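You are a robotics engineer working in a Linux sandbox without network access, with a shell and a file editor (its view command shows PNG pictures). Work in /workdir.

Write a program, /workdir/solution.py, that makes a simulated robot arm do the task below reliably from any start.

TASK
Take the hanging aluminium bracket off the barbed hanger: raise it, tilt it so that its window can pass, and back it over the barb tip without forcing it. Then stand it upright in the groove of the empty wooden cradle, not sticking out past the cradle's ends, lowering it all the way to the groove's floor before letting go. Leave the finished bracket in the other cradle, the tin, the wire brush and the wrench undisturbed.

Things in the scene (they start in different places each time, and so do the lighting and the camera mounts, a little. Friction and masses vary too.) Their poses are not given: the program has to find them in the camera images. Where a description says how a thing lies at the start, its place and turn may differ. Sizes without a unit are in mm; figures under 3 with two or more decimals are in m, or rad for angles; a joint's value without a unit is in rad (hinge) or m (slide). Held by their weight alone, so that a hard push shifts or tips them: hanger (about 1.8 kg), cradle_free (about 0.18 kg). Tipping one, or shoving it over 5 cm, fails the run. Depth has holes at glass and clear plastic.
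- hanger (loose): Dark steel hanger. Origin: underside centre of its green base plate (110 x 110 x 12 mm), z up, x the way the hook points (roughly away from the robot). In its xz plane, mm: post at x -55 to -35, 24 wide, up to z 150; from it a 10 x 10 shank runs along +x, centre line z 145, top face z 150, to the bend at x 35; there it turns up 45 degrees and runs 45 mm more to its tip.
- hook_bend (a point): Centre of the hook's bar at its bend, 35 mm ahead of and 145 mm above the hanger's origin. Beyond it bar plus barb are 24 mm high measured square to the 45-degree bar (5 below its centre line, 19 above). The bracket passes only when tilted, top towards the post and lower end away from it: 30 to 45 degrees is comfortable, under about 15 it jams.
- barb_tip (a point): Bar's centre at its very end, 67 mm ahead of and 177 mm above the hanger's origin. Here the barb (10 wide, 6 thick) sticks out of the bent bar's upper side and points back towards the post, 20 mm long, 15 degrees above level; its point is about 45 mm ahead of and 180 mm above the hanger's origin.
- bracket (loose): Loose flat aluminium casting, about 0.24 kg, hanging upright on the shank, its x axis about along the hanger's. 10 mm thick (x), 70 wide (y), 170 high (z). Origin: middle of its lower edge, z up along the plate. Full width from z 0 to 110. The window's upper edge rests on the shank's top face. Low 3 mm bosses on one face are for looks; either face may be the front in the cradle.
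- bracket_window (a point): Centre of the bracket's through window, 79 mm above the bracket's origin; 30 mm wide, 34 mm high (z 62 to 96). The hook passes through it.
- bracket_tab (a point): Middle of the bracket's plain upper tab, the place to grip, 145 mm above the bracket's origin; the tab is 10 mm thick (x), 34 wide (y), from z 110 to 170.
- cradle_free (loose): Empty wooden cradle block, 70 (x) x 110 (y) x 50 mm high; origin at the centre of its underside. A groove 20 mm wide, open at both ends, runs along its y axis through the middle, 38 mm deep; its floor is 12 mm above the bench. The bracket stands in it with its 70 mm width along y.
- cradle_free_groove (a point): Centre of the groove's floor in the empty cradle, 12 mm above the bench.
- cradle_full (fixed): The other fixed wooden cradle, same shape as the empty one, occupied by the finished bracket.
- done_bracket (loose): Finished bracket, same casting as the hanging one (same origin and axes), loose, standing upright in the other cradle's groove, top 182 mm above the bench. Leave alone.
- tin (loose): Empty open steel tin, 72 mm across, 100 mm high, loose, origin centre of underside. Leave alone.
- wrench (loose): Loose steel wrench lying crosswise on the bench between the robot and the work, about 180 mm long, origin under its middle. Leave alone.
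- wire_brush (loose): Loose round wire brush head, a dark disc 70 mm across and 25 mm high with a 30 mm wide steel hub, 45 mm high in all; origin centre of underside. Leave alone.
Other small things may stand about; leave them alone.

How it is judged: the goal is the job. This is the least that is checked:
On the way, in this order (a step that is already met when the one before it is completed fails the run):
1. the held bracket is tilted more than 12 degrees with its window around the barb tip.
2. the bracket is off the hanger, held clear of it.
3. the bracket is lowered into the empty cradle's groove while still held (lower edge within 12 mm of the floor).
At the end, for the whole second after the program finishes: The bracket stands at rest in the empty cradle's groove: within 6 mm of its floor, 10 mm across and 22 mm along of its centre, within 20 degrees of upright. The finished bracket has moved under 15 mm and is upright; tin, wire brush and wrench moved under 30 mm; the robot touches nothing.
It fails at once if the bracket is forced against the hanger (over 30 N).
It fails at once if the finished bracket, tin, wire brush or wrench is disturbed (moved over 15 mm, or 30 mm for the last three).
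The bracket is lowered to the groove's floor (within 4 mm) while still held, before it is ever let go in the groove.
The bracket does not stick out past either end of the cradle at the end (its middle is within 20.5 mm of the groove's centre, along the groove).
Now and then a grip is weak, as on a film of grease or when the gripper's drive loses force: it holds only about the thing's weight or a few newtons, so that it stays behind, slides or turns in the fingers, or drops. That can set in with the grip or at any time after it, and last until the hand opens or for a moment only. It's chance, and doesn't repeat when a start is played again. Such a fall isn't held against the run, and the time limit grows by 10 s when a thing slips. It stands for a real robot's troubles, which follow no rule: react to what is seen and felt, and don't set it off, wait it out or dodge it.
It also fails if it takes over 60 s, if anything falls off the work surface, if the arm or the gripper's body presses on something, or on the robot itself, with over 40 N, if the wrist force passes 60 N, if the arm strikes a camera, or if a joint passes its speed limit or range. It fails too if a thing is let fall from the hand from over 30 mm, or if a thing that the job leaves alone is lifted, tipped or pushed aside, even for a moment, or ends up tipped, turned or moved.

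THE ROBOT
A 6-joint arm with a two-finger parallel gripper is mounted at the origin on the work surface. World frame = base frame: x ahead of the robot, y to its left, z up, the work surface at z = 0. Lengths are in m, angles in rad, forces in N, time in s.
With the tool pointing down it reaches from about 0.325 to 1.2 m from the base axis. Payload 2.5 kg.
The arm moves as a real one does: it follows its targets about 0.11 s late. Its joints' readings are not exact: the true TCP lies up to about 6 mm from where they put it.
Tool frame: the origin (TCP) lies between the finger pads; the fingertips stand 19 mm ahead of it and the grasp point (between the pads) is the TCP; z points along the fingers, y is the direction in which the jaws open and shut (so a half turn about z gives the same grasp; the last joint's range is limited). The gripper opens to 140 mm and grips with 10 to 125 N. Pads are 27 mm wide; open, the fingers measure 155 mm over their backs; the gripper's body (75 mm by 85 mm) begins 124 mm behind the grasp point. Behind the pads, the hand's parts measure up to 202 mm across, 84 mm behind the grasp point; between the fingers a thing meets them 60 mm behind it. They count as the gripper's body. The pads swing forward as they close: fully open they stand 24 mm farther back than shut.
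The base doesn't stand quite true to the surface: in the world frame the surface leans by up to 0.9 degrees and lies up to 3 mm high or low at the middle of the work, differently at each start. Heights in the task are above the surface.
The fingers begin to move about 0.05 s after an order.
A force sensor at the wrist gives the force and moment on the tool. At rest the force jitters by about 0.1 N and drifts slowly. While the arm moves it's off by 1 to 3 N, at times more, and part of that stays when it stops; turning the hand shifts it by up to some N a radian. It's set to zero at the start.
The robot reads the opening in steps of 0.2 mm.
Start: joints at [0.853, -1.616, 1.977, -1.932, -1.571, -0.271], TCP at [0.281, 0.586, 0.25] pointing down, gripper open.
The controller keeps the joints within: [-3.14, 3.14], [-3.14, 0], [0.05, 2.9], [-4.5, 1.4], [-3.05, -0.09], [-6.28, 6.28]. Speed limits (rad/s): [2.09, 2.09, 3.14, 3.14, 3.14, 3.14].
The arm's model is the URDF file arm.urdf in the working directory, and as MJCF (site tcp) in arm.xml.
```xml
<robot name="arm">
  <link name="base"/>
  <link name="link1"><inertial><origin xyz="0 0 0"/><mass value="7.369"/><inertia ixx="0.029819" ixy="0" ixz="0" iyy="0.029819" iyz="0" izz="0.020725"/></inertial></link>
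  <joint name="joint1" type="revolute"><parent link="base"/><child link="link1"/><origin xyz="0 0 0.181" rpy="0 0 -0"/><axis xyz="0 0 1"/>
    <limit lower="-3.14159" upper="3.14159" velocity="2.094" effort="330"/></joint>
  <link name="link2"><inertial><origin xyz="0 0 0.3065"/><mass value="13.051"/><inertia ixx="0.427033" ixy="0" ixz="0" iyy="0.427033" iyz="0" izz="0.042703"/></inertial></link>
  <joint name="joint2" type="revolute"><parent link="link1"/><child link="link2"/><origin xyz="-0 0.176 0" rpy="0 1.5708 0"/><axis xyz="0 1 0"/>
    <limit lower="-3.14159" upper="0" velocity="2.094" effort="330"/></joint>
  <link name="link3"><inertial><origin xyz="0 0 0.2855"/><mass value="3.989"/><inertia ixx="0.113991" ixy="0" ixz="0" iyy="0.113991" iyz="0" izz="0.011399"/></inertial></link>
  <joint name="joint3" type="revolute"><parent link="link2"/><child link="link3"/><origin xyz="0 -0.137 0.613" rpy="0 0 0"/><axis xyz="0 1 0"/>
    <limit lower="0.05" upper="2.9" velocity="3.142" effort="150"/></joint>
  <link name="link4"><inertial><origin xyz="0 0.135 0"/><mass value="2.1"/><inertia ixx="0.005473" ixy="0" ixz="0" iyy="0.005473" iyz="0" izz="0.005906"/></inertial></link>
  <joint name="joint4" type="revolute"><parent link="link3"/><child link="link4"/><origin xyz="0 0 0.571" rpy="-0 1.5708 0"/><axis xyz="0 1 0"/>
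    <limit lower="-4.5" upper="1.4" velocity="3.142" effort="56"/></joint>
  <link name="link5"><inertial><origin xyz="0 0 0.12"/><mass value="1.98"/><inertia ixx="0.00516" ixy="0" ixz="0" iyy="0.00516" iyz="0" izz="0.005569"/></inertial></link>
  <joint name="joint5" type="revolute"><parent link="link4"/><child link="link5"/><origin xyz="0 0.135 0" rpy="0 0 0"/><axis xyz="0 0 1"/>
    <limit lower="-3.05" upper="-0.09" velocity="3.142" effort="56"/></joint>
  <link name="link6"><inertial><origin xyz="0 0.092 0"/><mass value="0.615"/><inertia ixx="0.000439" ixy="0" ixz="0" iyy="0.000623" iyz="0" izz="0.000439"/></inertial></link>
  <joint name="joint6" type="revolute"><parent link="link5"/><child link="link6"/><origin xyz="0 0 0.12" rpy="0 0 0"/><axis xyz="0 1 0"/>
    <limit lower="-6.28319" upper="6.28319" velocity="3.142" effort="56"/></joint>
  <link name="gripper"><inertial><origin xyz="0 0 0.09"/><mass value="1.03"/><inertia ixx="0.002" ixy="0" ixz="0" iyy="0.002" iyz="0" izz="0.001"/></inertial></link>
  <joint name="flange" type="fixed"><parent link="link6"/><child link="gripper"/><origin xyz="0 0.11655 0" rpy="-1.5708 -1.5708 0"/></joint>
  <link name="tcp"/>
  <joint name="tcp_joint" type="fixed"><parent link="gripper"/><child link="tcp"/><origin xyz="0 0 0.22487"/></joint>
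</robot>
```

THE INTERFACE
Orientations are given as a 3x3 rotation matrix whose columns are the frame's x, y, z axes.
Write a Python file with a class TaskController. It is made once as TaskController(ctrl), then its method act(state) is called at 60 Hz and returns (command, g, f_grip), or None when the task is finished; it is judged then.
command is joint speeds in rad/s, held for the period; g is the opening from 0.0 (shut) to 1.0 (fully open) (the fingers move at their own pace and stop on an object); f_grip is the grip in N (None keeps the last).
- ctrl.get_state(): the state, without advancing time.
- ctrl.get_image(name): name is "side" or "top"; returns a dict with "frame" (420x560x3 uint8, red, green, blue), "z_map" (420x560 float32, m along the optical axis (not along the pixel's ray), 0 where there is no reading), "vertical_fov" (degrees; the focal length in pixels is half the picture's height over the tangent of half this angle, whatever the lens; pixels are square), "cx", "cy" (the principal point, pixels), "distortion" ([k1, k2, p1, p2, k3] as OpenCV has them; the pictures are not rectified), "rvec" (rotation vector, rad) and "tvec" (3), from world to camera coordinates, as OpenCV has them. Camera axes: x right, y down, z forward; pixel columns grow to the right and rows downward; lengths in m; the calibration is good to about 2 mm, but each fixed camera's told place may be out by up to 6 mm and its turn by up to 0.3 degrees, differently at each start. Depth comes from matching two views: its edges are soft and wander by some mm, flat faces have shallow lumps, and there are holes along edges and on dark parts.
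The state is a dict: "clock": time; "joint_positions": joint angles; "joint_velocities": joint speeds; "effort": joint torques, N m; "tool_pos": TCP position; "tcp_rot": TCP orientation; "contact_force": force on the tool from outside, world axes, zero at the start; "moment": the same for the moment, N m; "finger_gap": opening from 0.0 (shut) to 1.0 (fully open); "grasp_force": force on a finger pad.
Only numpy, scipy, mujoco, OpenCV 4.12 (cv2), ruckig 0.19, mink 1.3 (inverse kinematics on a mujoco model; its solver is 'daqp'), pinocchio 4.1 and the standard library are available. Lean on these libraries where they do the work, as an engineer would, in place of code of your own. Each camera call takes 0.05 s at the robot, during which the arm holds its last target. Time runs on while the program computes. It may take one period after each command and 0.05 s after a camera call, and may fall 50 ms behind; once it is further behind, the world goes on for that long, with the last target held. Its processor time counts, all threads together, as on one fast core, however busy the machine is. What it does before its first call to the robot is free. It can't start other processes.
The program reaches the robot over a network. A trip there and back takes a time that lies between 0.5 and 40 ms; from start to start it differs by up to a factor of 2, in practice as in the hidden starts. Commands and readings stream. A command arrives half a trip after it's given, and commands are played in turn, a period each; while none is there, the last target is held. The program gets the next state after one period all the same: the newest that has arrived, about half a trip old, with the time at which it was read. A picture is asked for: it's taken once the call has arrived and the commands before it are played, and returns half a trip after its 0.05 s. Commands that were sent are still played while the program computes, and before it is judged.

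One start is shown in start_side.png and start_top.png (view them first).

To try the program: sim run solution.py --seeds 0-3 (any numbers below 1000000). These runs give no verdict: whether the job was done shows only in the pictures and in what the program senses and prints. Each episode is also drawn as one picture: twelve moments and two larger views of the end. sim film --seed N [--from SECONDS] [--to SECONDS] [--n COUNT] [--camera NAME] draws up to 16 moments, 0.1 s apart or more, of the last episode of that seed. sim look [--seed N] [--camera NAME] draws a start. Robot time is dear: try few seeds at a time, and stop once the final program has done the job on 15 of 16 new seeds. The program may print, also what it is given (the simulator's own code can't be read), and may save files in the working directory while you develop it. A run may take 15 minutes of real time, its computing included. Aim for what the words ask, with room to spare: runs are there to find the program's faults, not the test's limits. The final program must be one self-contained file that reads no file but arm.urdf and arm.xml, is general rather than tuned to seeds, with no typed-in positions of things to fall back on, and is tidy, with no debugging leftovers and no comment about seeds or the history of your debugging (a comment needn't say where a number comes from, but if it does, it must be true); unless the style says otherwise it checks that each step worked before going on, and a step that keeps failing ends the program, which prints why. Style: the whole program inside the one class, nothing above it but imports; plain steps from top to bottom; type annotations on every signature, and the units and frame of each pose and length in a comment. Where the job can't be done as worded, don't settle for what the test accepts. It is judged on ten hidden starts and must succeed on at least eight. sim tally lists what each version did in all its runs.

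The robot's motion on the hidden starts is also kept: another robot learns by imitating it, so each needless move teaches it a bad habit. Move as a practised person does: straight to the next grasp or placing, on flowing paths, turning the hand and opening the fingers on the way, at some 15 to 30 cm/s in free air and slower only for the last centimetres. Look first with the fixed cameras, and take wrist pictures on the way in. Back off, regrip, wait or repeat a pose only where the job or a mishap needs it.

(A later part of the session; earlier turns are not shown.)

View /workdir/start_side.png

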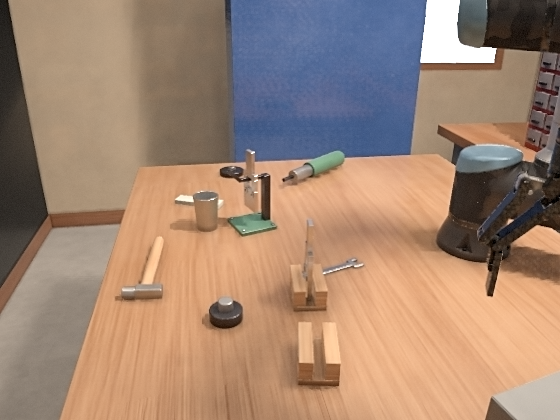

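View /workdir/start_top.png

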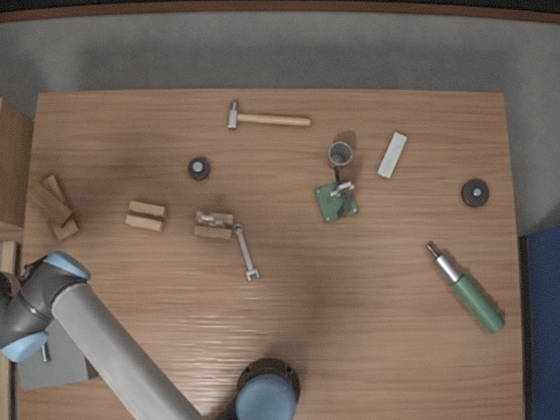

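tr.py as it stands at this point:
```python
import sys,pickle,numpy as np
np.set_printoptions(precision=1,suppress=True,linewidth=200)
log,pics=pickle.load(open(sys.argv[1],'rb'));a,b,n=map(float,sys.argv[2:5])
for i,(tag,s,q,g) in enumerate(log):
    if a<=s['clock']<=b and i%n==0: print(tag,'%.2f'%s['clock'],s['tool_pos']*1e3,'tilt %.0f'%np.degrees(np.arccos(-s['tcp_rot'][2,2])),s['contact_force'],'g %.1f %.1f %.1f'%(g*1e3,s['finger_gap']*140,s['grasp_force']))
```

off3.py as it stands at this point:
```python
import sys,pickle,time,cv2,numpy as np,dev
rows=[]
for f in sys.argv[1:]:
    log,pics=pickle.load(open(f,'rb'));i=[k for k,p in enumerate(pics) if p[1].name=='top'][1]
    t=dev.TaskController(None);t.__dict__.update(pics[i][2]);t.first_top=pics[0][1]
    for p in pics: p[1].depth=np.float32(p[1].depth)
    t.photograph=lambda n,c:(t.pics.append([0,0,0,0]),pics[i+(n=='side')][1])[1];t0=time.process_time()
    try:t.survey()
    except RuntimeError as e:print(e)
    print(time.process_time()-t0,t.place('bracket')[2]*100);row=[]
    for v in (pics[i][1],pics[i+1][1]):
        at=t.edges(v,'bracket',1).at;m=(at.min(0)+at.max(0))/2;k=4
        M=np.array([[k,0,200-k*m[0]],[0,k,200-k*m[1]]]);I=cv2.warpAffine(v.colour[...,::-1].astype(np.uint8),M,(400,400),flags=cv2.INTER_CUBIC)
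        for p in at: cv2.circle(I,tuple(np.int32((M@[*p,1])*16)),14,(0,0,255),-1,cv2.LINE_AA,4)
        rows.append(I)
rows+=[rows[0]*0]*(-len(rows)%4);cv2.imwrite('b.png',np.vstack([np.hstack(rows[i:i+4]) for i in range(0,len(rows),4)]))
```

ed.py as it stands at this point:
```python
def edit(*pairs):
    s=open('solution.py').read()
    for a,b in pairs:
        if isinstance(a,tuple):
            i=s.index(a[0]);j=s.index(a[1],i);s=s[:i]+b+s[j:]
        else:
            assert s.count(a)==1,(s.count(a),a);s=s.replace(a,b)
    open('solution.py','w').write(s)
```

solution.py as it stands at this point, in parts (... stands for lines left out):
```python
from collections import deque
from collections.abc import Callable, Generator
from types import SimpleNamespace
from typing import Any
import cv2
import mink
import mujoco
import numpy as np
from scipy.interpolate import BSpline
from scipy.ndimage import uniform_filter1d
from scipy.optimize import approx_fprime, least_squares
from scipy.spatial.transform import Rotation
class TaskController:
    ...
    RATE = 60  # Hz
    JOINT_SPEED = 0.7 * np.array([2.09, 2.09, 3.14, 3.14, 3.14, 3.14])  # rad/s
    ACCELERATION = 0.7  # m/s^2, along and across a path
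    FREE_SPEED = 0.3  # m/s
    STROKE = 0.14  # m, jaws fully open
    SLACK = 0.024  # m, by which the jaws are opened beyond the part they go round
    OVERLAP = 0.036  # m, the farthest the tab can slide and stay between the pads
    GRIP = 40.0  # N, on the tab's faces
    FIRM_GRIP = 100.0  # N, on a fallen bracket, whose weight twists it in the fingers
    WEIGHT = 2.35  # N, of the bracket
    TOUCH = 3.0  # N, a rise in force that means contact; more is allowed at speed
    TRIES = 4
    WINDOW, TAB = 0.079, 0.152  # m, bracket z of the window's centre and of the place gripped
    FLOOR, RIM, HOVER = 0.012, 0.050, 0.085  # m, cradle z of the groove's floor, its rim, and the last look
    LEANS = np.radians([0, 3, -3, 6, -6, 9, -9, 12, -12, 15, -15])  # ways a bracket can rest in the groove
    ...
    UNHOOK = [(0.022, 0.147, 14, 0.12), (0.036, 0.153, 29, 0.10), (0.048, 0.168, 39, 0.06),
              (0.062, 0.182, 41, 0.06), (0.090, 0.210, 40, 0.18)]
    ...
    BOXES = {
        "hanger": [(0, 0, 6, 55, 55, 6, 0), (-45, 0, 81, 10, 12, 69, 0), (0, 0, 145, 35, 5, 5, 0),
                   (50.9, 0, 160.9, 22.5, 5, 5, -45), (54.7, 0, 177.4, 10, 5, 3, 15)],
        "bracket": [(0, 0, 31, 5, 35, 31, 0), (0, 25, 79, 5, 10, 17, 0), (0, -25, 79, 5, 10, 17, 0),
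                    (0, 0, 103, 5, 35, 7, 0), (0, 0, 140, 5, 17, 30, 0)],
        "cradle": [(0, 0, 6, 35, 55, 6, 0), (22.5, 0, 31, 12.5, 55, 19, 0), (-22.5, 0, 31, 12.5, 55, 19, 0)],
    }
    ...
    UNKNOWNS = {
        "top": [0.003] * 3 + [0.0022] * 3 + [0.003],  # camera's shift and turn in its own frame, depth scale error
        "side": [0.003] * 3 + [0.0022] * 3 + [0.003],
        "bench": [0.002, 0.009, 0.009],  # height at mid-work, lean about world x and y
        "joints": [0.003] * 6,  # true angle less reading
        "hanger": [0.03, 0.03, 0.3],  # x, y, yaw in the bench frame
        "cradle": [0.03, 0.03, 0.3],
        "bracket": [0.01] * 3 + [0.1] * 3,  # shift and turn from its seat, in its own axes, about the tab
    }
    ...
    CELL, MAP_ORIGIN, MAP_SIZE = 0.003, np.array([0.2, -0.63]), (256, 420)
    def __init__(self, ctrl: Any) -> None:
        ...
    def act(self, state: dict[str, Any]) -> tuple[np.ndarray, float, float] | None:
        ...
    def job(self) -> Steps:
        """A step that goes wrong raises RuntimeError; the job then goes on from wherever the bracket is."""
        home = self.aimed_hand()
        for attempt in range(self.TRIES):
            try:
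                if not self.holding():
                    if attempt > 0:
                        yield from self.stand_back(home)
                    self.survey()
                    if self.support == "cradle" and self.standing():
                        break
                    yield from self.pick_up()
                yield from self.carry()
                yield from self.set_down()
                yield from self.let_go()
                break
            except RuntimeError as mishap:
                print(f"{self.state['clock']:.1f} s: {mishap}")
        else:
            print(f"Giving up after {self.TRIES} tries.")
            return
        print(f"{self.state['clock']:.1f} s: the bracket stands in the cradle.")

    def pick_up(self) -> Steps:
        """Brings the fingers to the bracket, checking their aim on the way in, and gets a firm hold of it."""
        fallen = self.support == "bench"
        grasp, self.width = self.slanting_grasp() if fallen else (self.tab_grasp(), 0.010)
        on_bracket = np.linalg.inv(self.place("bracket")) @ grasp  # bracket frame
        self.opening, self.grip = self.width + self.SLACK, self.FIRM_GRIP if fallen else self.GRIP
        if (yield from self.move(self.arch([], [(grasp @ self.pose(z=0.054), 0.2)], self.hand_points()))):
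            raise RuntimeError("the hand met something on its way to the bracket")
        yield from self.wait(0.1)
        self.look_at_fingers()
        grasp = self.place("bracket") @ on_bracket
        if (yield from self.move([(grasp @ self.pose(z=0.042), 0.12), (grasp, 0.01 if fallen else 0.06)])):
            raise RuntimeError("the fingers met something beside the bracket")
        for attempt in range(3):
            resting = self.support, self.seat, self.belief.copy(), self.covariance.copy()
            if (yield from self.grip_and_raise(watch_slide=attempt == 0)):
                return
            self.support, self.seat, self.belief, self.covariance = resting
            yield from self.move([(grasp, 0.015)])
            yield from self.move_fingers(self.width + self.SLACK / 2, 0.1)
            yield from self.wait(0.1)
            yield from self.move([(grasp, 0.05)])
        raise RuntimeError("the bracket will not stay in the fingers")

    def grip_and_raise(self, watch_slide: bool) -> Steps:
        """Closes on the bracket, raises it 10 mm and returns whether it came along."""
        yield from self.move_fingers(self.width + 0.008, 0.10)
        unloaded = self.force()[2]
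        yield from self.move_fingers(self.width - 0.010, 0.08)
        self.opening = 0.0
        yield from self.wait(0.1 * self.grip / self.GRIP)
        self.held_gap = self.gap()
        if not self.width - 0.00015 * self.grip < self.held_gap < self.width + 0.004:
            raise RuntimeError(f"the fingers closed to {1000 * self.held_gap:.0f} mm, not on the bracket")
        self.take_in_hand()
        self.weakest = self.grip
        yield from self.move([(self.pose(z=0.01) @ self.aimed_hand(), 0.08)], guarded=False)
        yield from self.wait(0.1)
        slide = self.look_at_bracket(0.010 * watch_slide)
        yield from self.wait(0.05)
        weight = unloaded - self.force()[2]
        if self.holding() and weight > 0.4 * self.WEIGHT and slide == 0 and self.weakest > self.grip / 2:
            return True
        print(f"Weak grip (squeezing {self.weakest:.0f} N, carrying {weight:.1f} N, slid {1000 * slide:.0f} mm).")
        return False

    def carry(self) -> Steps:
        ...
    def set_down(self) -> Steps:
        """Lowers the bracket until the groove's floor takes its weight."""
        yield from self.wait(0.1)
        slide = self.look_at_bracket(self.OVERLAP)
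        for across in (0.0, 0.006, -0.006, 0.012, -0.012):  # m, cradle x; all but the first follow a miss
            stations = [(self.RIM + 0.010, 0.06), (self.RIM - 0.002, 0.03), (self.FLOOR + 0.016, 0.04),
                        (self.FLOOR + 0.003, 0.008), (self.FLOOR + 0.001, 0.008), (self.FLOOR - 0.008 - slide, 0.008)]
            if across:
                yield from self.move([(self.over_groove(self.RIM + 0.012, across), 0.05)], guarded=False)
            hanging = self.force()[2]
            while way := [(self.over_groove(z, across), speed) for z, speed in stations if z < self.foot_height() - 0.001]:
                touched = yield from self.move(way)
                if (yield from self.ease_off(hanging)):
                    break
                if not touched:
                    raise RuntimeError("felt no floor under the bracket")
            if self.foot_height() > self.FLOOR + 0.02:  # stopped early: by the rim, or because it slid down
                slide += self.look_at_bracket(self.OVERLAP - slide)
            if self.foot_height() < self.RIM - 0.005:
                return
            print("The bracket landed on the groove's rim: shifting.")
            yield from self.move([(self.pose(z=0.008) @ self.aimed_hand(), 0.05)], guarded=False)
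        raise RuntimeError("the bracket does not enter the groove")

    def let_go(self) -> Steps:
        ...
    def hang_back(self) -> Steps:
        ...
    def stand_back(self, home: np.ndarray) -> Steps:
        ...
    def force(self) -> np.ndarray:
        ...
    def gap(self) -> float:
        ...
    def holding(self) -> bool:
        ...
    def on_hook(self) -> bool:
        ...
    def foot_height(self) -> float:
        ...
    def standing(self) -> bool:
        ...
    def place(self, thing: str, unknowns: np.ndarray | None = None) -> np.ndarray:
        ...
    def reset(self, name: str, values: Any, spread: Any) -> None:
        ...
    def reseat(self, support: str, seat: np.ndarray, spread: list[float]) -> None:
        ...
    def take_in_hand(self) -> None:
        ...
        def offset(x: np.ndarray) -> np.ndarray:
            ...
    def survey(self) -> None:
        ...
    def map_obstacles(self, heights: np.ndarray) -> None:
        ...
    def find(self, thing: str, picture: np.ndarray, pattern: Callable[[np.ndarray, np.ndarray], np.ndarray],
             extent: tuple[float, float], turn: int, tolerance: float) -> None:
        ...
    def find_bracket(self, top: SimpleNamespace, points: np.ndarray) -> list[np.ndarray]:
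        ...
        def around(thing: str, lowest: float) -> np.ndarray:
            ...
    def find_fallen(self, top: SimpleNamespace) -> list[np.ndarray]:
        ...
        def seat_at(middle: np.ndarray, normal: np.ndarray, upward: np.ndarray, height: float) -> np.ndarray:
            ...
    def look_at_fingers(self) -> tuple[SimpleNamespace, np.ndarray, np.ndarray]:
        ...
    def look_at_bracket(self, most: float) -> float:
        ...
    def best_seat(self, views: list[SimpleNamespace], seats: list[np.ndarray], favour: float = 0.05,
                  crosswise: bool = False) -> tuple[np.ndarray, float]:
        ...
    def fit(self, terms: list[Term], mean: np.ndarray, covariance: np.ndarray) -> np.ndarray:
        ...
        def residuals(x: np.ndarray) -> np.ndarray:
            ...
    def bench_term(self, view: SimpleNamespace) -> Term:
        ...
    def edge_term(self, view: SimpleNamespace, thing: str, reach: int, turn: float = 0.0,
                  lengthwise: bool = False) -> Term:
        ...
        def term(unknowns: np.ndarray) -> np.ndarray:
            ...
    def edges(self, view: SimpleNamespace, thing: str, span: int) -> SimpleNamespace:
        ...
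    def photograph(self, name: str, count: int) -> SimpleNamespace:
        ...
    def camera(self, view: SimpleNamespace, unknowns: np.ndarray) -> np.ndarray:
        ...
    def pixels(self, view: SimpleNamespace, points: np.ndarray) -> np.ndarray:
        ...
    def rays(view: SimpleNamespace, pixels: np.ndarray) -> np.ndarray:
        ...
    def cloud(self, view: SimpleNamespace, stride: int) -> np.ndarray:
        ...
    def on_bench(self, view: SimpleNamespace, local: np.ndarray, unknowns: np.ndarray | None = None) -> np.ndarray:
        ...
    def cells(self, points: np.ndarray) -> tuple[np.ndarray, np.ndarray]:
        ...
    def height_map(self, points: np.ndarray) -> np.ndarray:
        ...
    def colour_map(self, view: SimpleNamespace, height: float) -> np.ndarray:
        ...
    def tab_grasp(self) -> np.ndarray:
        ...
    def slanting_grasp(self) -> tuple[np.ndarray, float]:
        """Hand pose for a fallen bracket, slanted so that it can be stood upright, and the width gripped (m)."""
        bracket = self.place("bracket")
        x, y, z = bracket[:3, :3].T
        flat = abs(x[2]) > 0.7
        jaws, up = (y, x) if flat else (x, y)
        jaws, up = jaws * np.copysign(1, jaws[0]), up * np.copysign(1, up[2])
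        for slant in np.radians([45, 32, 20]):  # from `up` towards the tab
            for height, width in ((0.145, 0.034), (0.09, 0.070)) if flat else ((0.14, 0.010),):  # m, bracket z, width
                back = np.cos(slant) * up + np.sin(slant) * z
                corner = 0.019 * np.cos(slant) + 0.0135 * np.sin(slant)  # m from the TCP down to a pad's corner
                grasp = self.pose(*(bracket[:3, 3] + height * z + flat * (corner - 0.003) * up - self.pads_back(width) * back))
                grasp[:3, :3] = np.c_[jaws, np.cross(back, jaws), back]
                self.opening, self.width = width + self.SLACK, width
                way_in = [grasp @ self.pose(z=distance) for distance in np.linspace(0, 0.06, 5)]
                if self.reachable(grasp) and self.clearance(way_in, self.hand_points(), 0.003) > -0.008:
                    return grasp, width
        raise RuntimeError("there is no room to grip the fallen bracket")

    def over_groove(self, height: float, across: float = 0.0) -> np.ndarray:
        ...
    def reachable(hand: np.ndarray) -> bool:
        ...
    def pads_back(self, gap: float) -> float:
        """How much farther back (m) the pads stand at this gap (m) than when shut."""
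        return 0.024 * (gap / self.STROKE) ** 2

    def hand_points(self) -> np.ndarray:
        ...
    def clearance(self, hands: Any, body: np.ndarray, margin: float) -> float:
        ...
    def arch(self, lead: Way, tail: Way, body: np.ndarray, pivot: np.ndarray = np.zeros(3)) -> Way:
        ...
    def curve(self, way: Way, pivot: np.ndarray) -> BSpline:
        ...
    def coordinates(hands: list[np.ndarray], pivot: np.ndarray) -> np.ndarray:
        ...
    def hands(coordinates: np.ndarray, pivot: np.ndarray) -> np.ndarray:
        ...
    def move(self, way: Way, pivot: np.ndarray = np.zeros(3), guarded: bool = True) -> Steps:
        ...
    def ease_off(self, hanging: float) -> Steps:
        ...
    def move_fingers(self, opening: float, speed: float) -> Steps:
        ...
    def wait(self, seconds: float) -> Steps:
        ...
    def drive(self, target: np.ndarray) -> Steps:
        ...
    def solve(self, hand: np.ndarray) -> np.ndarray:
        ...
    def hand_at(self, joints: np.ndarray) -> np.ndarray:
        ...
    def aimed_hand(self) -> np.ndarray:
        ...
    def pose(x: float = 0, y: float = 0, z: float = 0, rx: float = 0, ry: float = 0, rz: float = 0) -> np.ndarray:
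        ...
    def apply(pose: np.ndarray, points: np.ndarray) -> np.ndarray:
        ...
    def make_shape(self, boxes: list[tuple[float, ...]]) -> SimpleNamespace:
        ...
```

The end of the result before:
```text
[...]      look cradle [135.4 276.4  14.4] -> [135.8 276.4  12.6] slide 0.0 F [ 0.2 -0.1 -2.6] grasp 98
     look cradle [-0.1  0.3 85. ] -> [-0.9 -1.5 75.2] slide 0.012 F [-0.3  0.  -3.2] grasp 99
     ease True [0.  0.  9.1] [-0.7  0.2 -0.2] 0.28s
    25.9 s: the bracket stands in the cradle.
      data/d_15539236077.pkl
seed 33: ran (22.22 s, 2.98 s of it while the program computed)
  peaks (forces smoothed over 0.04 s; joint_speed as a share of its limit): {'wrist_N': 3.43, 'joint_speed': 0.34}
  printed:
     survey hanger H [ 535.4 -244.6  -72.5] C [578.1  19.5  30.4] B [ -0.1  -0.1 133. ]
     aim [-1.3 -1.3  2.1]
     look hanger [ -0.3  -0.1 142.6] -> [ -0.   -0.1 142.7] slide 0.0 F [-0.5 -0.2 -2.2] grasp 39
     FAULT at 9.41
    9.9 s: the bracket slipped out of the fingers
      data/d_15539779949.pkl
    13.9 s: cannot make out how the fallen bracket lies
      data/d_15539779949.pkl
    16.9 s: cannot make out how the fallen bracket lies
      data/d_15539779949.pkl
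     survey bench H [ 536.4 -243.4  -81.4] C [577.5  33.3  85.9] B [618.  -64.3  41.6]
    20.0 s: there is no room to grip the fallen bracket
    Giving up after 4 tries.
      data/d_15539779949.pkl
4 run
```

```bash
cd /workdir; python - <<'E'
import pickle
log,_=pickle.load(open('data/d_15539388844.pkl','rb'))
print([round(s['clock'],1) for i,(t,s,_,_) in enumerate(log) if i and s['grasp_force']>20 and log[i-1][1]['grasp_force']<=20])
E
python tr.py data/d_15539388844.pkl 17.9 20.6 4; export OMP_NUM_THREADS=1 OPENBLAS_NUM_THREADS=1; python off3.py data/d_15537137284.pkl data/d_15539779949.pkl data/d_15539388844.pkl data/d_15504249647.pkl
```

View /workdir/b.png

```text
[5.4, 18.9, 19.9, 21.5]
pick_up 17.94 [503.7  22.7  43. ] tilt 44 [-0.1 -0.1  0. ] g 94.0 93.9 0.0
pick_up 18.01 [502.6  27.3  38.3] tilt 44 [-0.2 -0.4 -0.1] g 94.0 93.9 0.0
pick_up 18.07 [501.6  31.4  33.9] tilt 44 [-0.1 -0.4 -0.1] g 94.0 93.9 0.0
pick_up 18.14 [500.7  35.1  29.9] tilt 44 [ 0.2  0.3 -0.1] g 94.0 93.9 0.0
pick_up 18.21 [500.   38.3  26.5] tilt 44 [-0.3 -0.4 -0.6] g 94.0 93.9 0.0
pick_up 18.27 [499.3  41.1  23.6] tilt 44 [-0.5 -0.6 -0.7] g 94.0 93.9 0.0
pick_up 18.34 [498.7  43.4  21.2] tilt 44 [-0.1 -0.2 -0.3] g 94.0 93.9 0.0
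pick_up 18.41 [498.3  45.2  19.4] tilt 44 [-0.7 -0.   0.1] g 94.0 93.9 0.0
pick_up 18.48 [498.   46.4  18.1] tilt 44 [-0.6 -0.1 -0.2] g 94.0 93.9 0.0
pick_up 18.54 [497.9  47.1  17.3] tilt 44 [-0.3 -0.5  0.1] g 90.8 93.9 0.0
pick_up 18.61 [497.8  47.3  17.1] tilt 44 [-0.2 -0.3  0.1] g 84.4 91.4 0.0
pick_up 18.68 [497.8  47.4  17. ] tilt 44 [-0.3 -0.2  0.2] g 78.0 85.1 0.0
pick_up 18.74 [497.8  47.4  17. ] tilt 44 [-0.4 -0.1  0. ] g 72.9 78.7 0.0
pick_up 18.81 [497.9  47.4  17. ] tilt 44 [-0.5 -0.2  0. ] g 67.7 73.5 0.0
pick_up 18.88 [497.9  47.4  17. ] tilt 44 [-2.1 -2.8 11.4] g 62.6 68.7 18.1
pick_up 18.94 [498.2  47.2  17.4] tilt 44 [-4.5 -4.3 24.6] g 0.0 65.4 70.7
pick_up 19.01 [498.4  47.2  17.7] tilt 44 [-4.5 -3.8 26. ] g 0.0 63.7 98.8
pick_up 19.07 [498.4  47.1  17.6] tilt 44 [-1.  -2.1 13.2] g 0.0 63.5 101.8
pick_up 19.14 [498.3  47.2  17.4] tilt 44 [-0.2  0.3  4.1] g 0.0 67.1 42.2
pick_up 19.21 [498.   47.3  17.1] tilt 44 [ 0.1 -0.5  1.6] g 0.0 68.8 16.4
pick_up 19.27 [498.   47.3  17.1] tilt 44 [ 0.4 -0.6  0.3] g 0.0 69.0 15.1
pick_up 19.34 [497.8  47.4  17.6] tilt 44 [-0.2 -0.4 -1.8] g 0.0 69.0 14.6
pick_up 19.41 [497.7  47.5  19.6] tilt 44 [-0.3  0.1 -2. ] g 0.0 69.0 12.2
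pick_up 19.48 [497.7  47.5  22.8] tilt 44 [-0.4  0.2  0.5] g 0.0 68.8 6.3
pick_up 19.54 [498.   47.4  25.4] tilt 44 [10.1  3.5  8.5] g 0.0 63.1 7.1
pick_up 19.61 [498.6  47.2  27. ] tilt 44 [ 1.9 -2.7 27.7] g 0.0 36.6 14.5
pick_up 19.73 [499.2  47.1  27.8] tilt 44 [ 3.9  1.7 24.1] g 0.0 0.5 12.1
pick_up 19.79 [499.2  47.1  27.9] tilt 44 [ 3.6  0.8 23.2] g 0.0 0.3 11.7
pick_up 19.86 [499.2  47.1  27.8] tilt 44 [ 3.1  0.5 25.2] g 0.0 0.3 12.7
pick_up 19.93 [499.2  47.1  27.6] tilt 44 [ 0.8 -0.7 36.7] g 1.6 0.3 18.3
pick_up 19.99 [499.5  47.1  27.8] tilt 44 [-3.   0.6 25.4] g 8.2 1.2 12.8
pick_up 20.06 [499.6  47.1  28.1] tilt 44 [-2.1  0.2 17.3] g 14.8 7.1 8.7
pick_up 20.12 [499.5  47.1  28. ] tilt 44 [-2.7 -0.2 11.5] g 21.3 13.8 5.8
pick_up 20.19 [499.3  47.1  28. ] tilt 44 [-2.  -0.1 11.5] g 27.9 20.5 5.8
pick_up 20.26 [499.3  47.1  27.9] tilt 44 [-1.6 -0.1  9.5] g 34.4 27.1 4.8
pick_up 20.32 [499.3  47.1  27.9] tilt 44 [-1.1  0.1  6.5] g 41.0 33.6 3.3
pick_up 20.39 [499.2  47.1  27.8] tilt 44 [-0.2  0.2  2.9] g 47.6 40.3 1.5
pick_up 20.46 [499.2  47.1  27.7] tilt 44 [-0.8  0.   0.9] g 54.1 46.8 0.5
pick_up 20.52 [499.2  47.1  27.7] tilt 44 [-0.1  0.2 -0. ] g 60.7 53.3 0.0
pick_up 20.59 [499.2  47.1  27.7] tilt 44 [-0.2  0.  -0. ] g 67.2 60.0 0.0
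 seat 0 0.83
 seat 0 0.83
 survey bench H [538.5 299.4 258.8] C [ 655.8 -119.3  127.9] B [728.4 -24.    4.4]
0.8108949010000002 [100.   -0.3   1.3   0.7]
 seat 0 0.44
 seat 0 0.43
cannot make out how the fallen bracket lies
0.7862082520000002 [ 1.6 -3.  99.9 -1. ]
 seat 0 0.82
 seat 0 0.82
 survey bench H [ 410.1 -167.7  262.6] C [ 394.6  350.4 -310.3] B [479.  130.3   4.3]
0.80620169 [100.   -0.8   1.4   0.1]
 seat 8 0.65
 survey cradle H [ 534.3 -160.6 -133.1] C [646.7 -46.9 208.2] B [ 2.6 -2.4 12.7]
0.6697962579999999 [22.9 -0.9 97.3  1.1]
```

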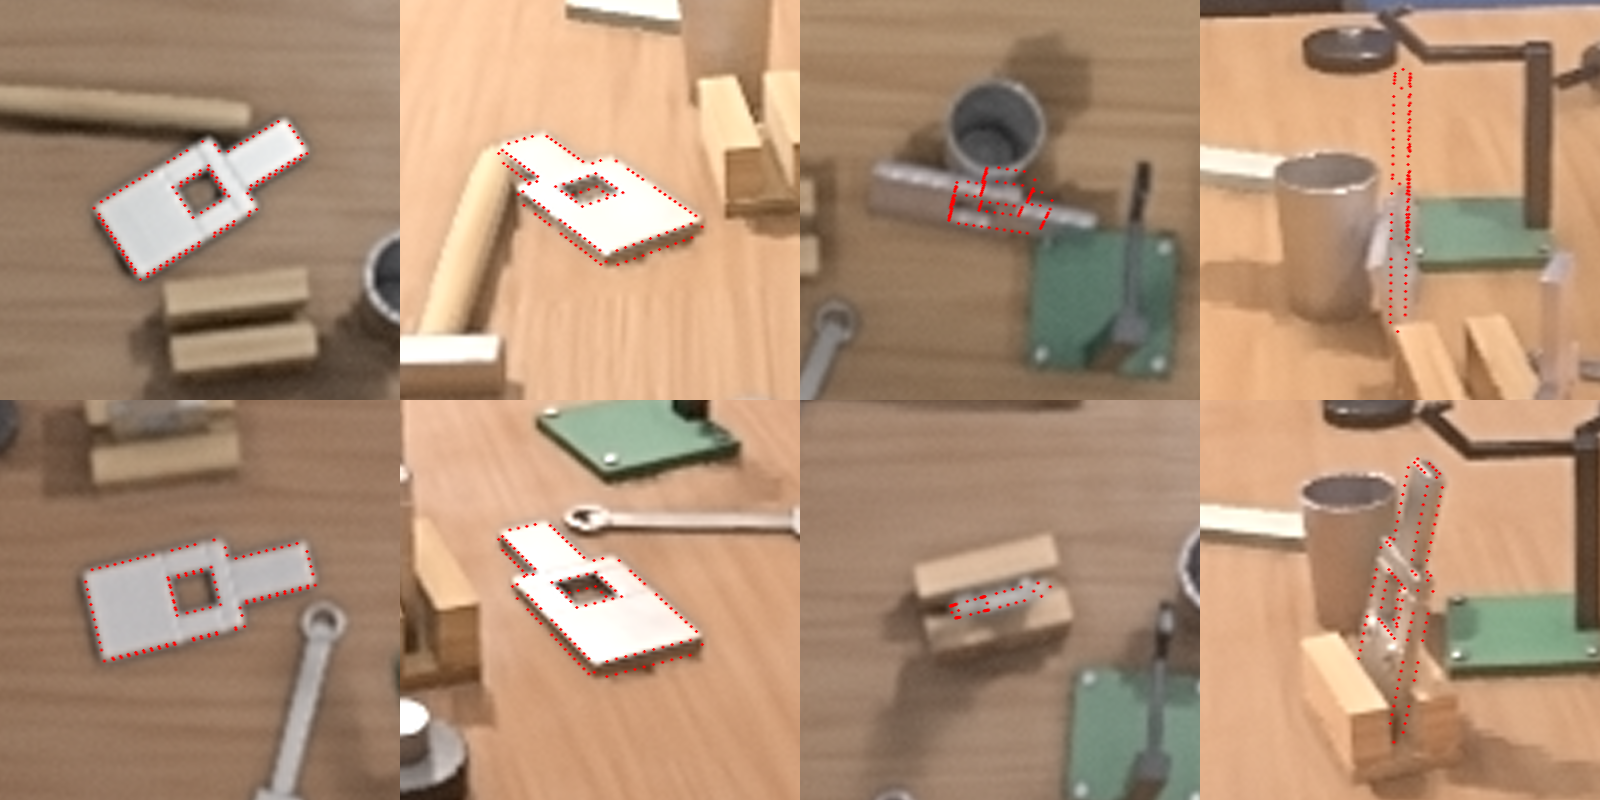

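```bash
cd /workdir; python - <<'E'
from ed import edit
edit(("0.024 * (gap / self.STROKE) ** 2","0.024 * ((gap - 0.01) / (self.STROKE - 0.01)) ** 2"),
("(corner - 0.003)","(corner - 0.0025)"),
("""            self.support, self.seat, self.belief, self.covariance = resting
            yield from self.move([(grasp, 0.015)])
            yield from self.move_fingers(self.width + self.SLACK / 2, 0.1)
""","""            between_pads = self.holding()
            self.support, self.seat, self.belief, self.covariance = resting
            if not between_pads:
                raise RuntimeError("the bracket slipped out of the fingers")
            yield from self.move([(grasp, 0.015)])
            yield from self.move_fingers(self.width + self.SLACK / 2, 0.1)
"""),
("raises it 10 mm and returns","raises it a little and returns"),
("""        self.take_in_hand()
""","""        lift = 0.02 if self.support == "bench" else 0.01  # m
        self.take_in_hand()
"""),
("self.pose(z=0.01) @ self.aimed_hand(), 0.08)","self.pose(z=lift) @ self.aimed_hand(), 0.08)"),("self.look_at_bracket(0.010 * watch_slide)","self.look_at_bracket(lift * watch_slide)"),
("""            if self.foot_height() < self.RIM - 0.005:
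                return""","""            if self.state["grasp_force"] < 0.3:
                self.support = "cradle"
                raise RuntimeError("the bracket slipped out of the fingers")
            if self.foot_height() < self.RIM - 0.005:
                return"""),
("""        home = self.aimed_hand()
""","""        home, lowered = self.aimed_hand(), False
"""),
("""                    if attempt > 0:
                        yield from self.stand_back(home)
                    self.survey()
                    if self.support == "cradle" and self.standing():""","""                    if np.linalg.norm(self.aimed_hand()[:3, 3] - home[:3, 3]) > 0.03:
                        yield from self.stand_back(home)
                    self.survey()
                    if lowered and self.support == "cradle" and self.standing():"""),
("        for attempt in range(self.TRIES):","        for _ in range(self.TRIES):"),
("""                yield from self.set_down()
""","""                yield from self.set_down()
                lowered = True
"""),
("""                print(f"{self.state['clock']:.1f} s: {mishap}")
""","""                print(f"{self.state['clock']:.1f} s: {mishap}")
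                yield from self.wait(0.1)
"""),
)
E
sim run dev.py --seeds 34-37 | grep -v "drawn\|seat" | tee out.txt
cat > plot.py <<'E'
import sys,pickle,cv2,numpy as np
rows=[]
for f in sys.argv[1:]:
    log,pics=pickle.load(open(f,'rb'));P=np.array([s['tool_pos'] for _,s,_,_ in log]);T=np.array([s['clock'] for _,s,_,_ in log]);F=np.array([s['contact_force'] for _,s,_,_ in log])
    v=np.linalg.norm(np.gradient(P,axis=0),axis=1)/np.maximum(np.gradient(T),1/60);I=np.full((300,1800,3),255,np.uint8)
    L=lambda x,y,c:cv2.polylines(I,[np.int32(np.c_[x,y])],0,c,1,cv2.LINE_AA)
    L(250-P[:,1]*400,290-(P[:,0]-.2)*400,(0,0,0));L(720-P[:,1]*400,290-P[:,2]*600,(0,0,0))
    L(920+T*55,280-v*700,(200,0,0));L(920+T*55,280-np.linalg.norm(F,axis=1)*8,(0,0,255));L(920+T*55,280-np.array([s['finger_gap'] for _,s,_,_ in log])*200,(0,150,0))
    for k in range(16):cv2.line(I,(920+55*k,285),(920+55*k,295),(0,0,0))
    rows.append(I)
cv2.imwrite('b.png',np.vstack(rows))
E
python plot.py $(grep -o 'data/d_.*pkl' out.txt | uniq)
```

View /workdir/b.png

```text
seed 34: ran (14.91 s, 0.7 s of it while the program computed)
  peaks (forces smoothed over 0.04 s; joint_speed as a share of its limit): {'wrist_N': 5.23, 'joint_speed': 0.39}
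  printed:
     survey hanger H [456.3 384.6 118.7] C [ 453.5 -200.1  329.9] B [ -3.5   0.6 133. ]
     aim [-4.8  1.2  2.7]
     look hanger [ -3.6   0.5 142.6] -> [ -3.    0.4 142.5] slide 0.0 F [-0.  -0.  -2.5] grasp 40
     look cradle [-0.2  0.4 84.9] -> [ 1.8 -1.2 85.7] slide 0.0 F [ 0.2  0.  -2.5] grasp 40
     ease True [-0.  -0.  11.3] [-0.3 -0.   0.6] 0.23s
    13.6 s: the bracket stands in the cradle.
      data/d_15649693664.pkl
seed 35: ran (16.54 s, 0.65 s of it while the program computed)
  peaks (forces smoothed over 0.04 s; joint_speed as a share of its limit): {'wrist_N': 6.62, 'joint_speed': 0.44}
  printed:
     survey hanger H [ 423.1 -323.1  -13.4] C [496.6 155.8 323.8] B [ -0.2   1.2 133. ]
     aim [ 1.1 -1.4  1.8]
     look hanger [ -0.3   1.5 142.6] -> [ -0.2   1.3 142.7] slide 0.0 F [ 0.2  0.4 -1.6] grasp 39
     look cradle [-0.5  0.2 85. ] -> [-3.3  1.1 84.5] slide 0.0 F [ 0.4  0.4 -2.7] grasp 39
     ease True [-0.   0.  12.1] [-0.1 -0.1  0.4] 0.32s
    15.2 s: the bracket stands in the cradle.
      data/d_15651666064.pkl
seed 36: ran (17.49 s, 0.67 s of it while the program computed)
  peaks (forces smoothed over 0.04 s; joint_speed as a share of its limit): {'wrist_N': 4.35, 'joint_speed': 0.3}
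  printed:
     survey hanger H [ 536.3  -35.9 -211.5] C [573.8 251.2 299.3] B [ 14.8   0.4 133. ]
     aim [ 0.2 -1.1  2.1]
     look hanger [ 14.7   0.4 142.7] -> [ 13.3   0.3 134.4] slide 0.008000000000000007 F [ 0.1  0.3 -1. ] grasp 18
    Weak grip (squeezing 18 N, carrying 1.8 N, slid 8 mm).
     look hanger [ 14.6   0.4 142.5] -> [ 13.5   0.4 142.3] slide 0.0 F [ 0.   0.  -2.9] grasp 39
     look cradle [-0.5  0.1 84.9] -> [-1.4  0.8 85. ] slide 0.0 F [-0.1  0.5 -3.1] grasp 39
     ease True [-0.2 -0.  11.9] [ 0.1 -0.2  0. ] 0.33s
    16.1 s: the bracket stands in the cradle.
      data/d_15659643618.pkl
seed 37: ran (14.05 s, 0.66 s of it while the program computed)
  peaks (forces smoothed over 0.04 s; joint_speed as a share of its limit): {'wrist_N': 4.78, 'joint_speed': 0.34}
  printed:
     survey hanger H [521.9 318.1  -5.9] C [653.3  45.8  56.3] B [  6.2  -0.  133. ]
     aim [-2.  -0.9  2.2]
     look hanger [  6.1  -0.2 142.5] -> [  6.8  -0.4 142.3] slide 0.0 F [ 0.1 -0.1 -2.4] grasp 40
     look cradle [-0.5  0.1 84.9] -> [ 2.2  0.4 85.4] slide 0.0 F [ 0.1 -0.3 -3.1] grasp 40
     ease True [-0.2  0.1 12.3] [ 0.1 -0.1 -0. ] 0.33s
    12.7 s: the bracket stands in the cradle.
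      data/d_15649413403.pkl
4 run
```

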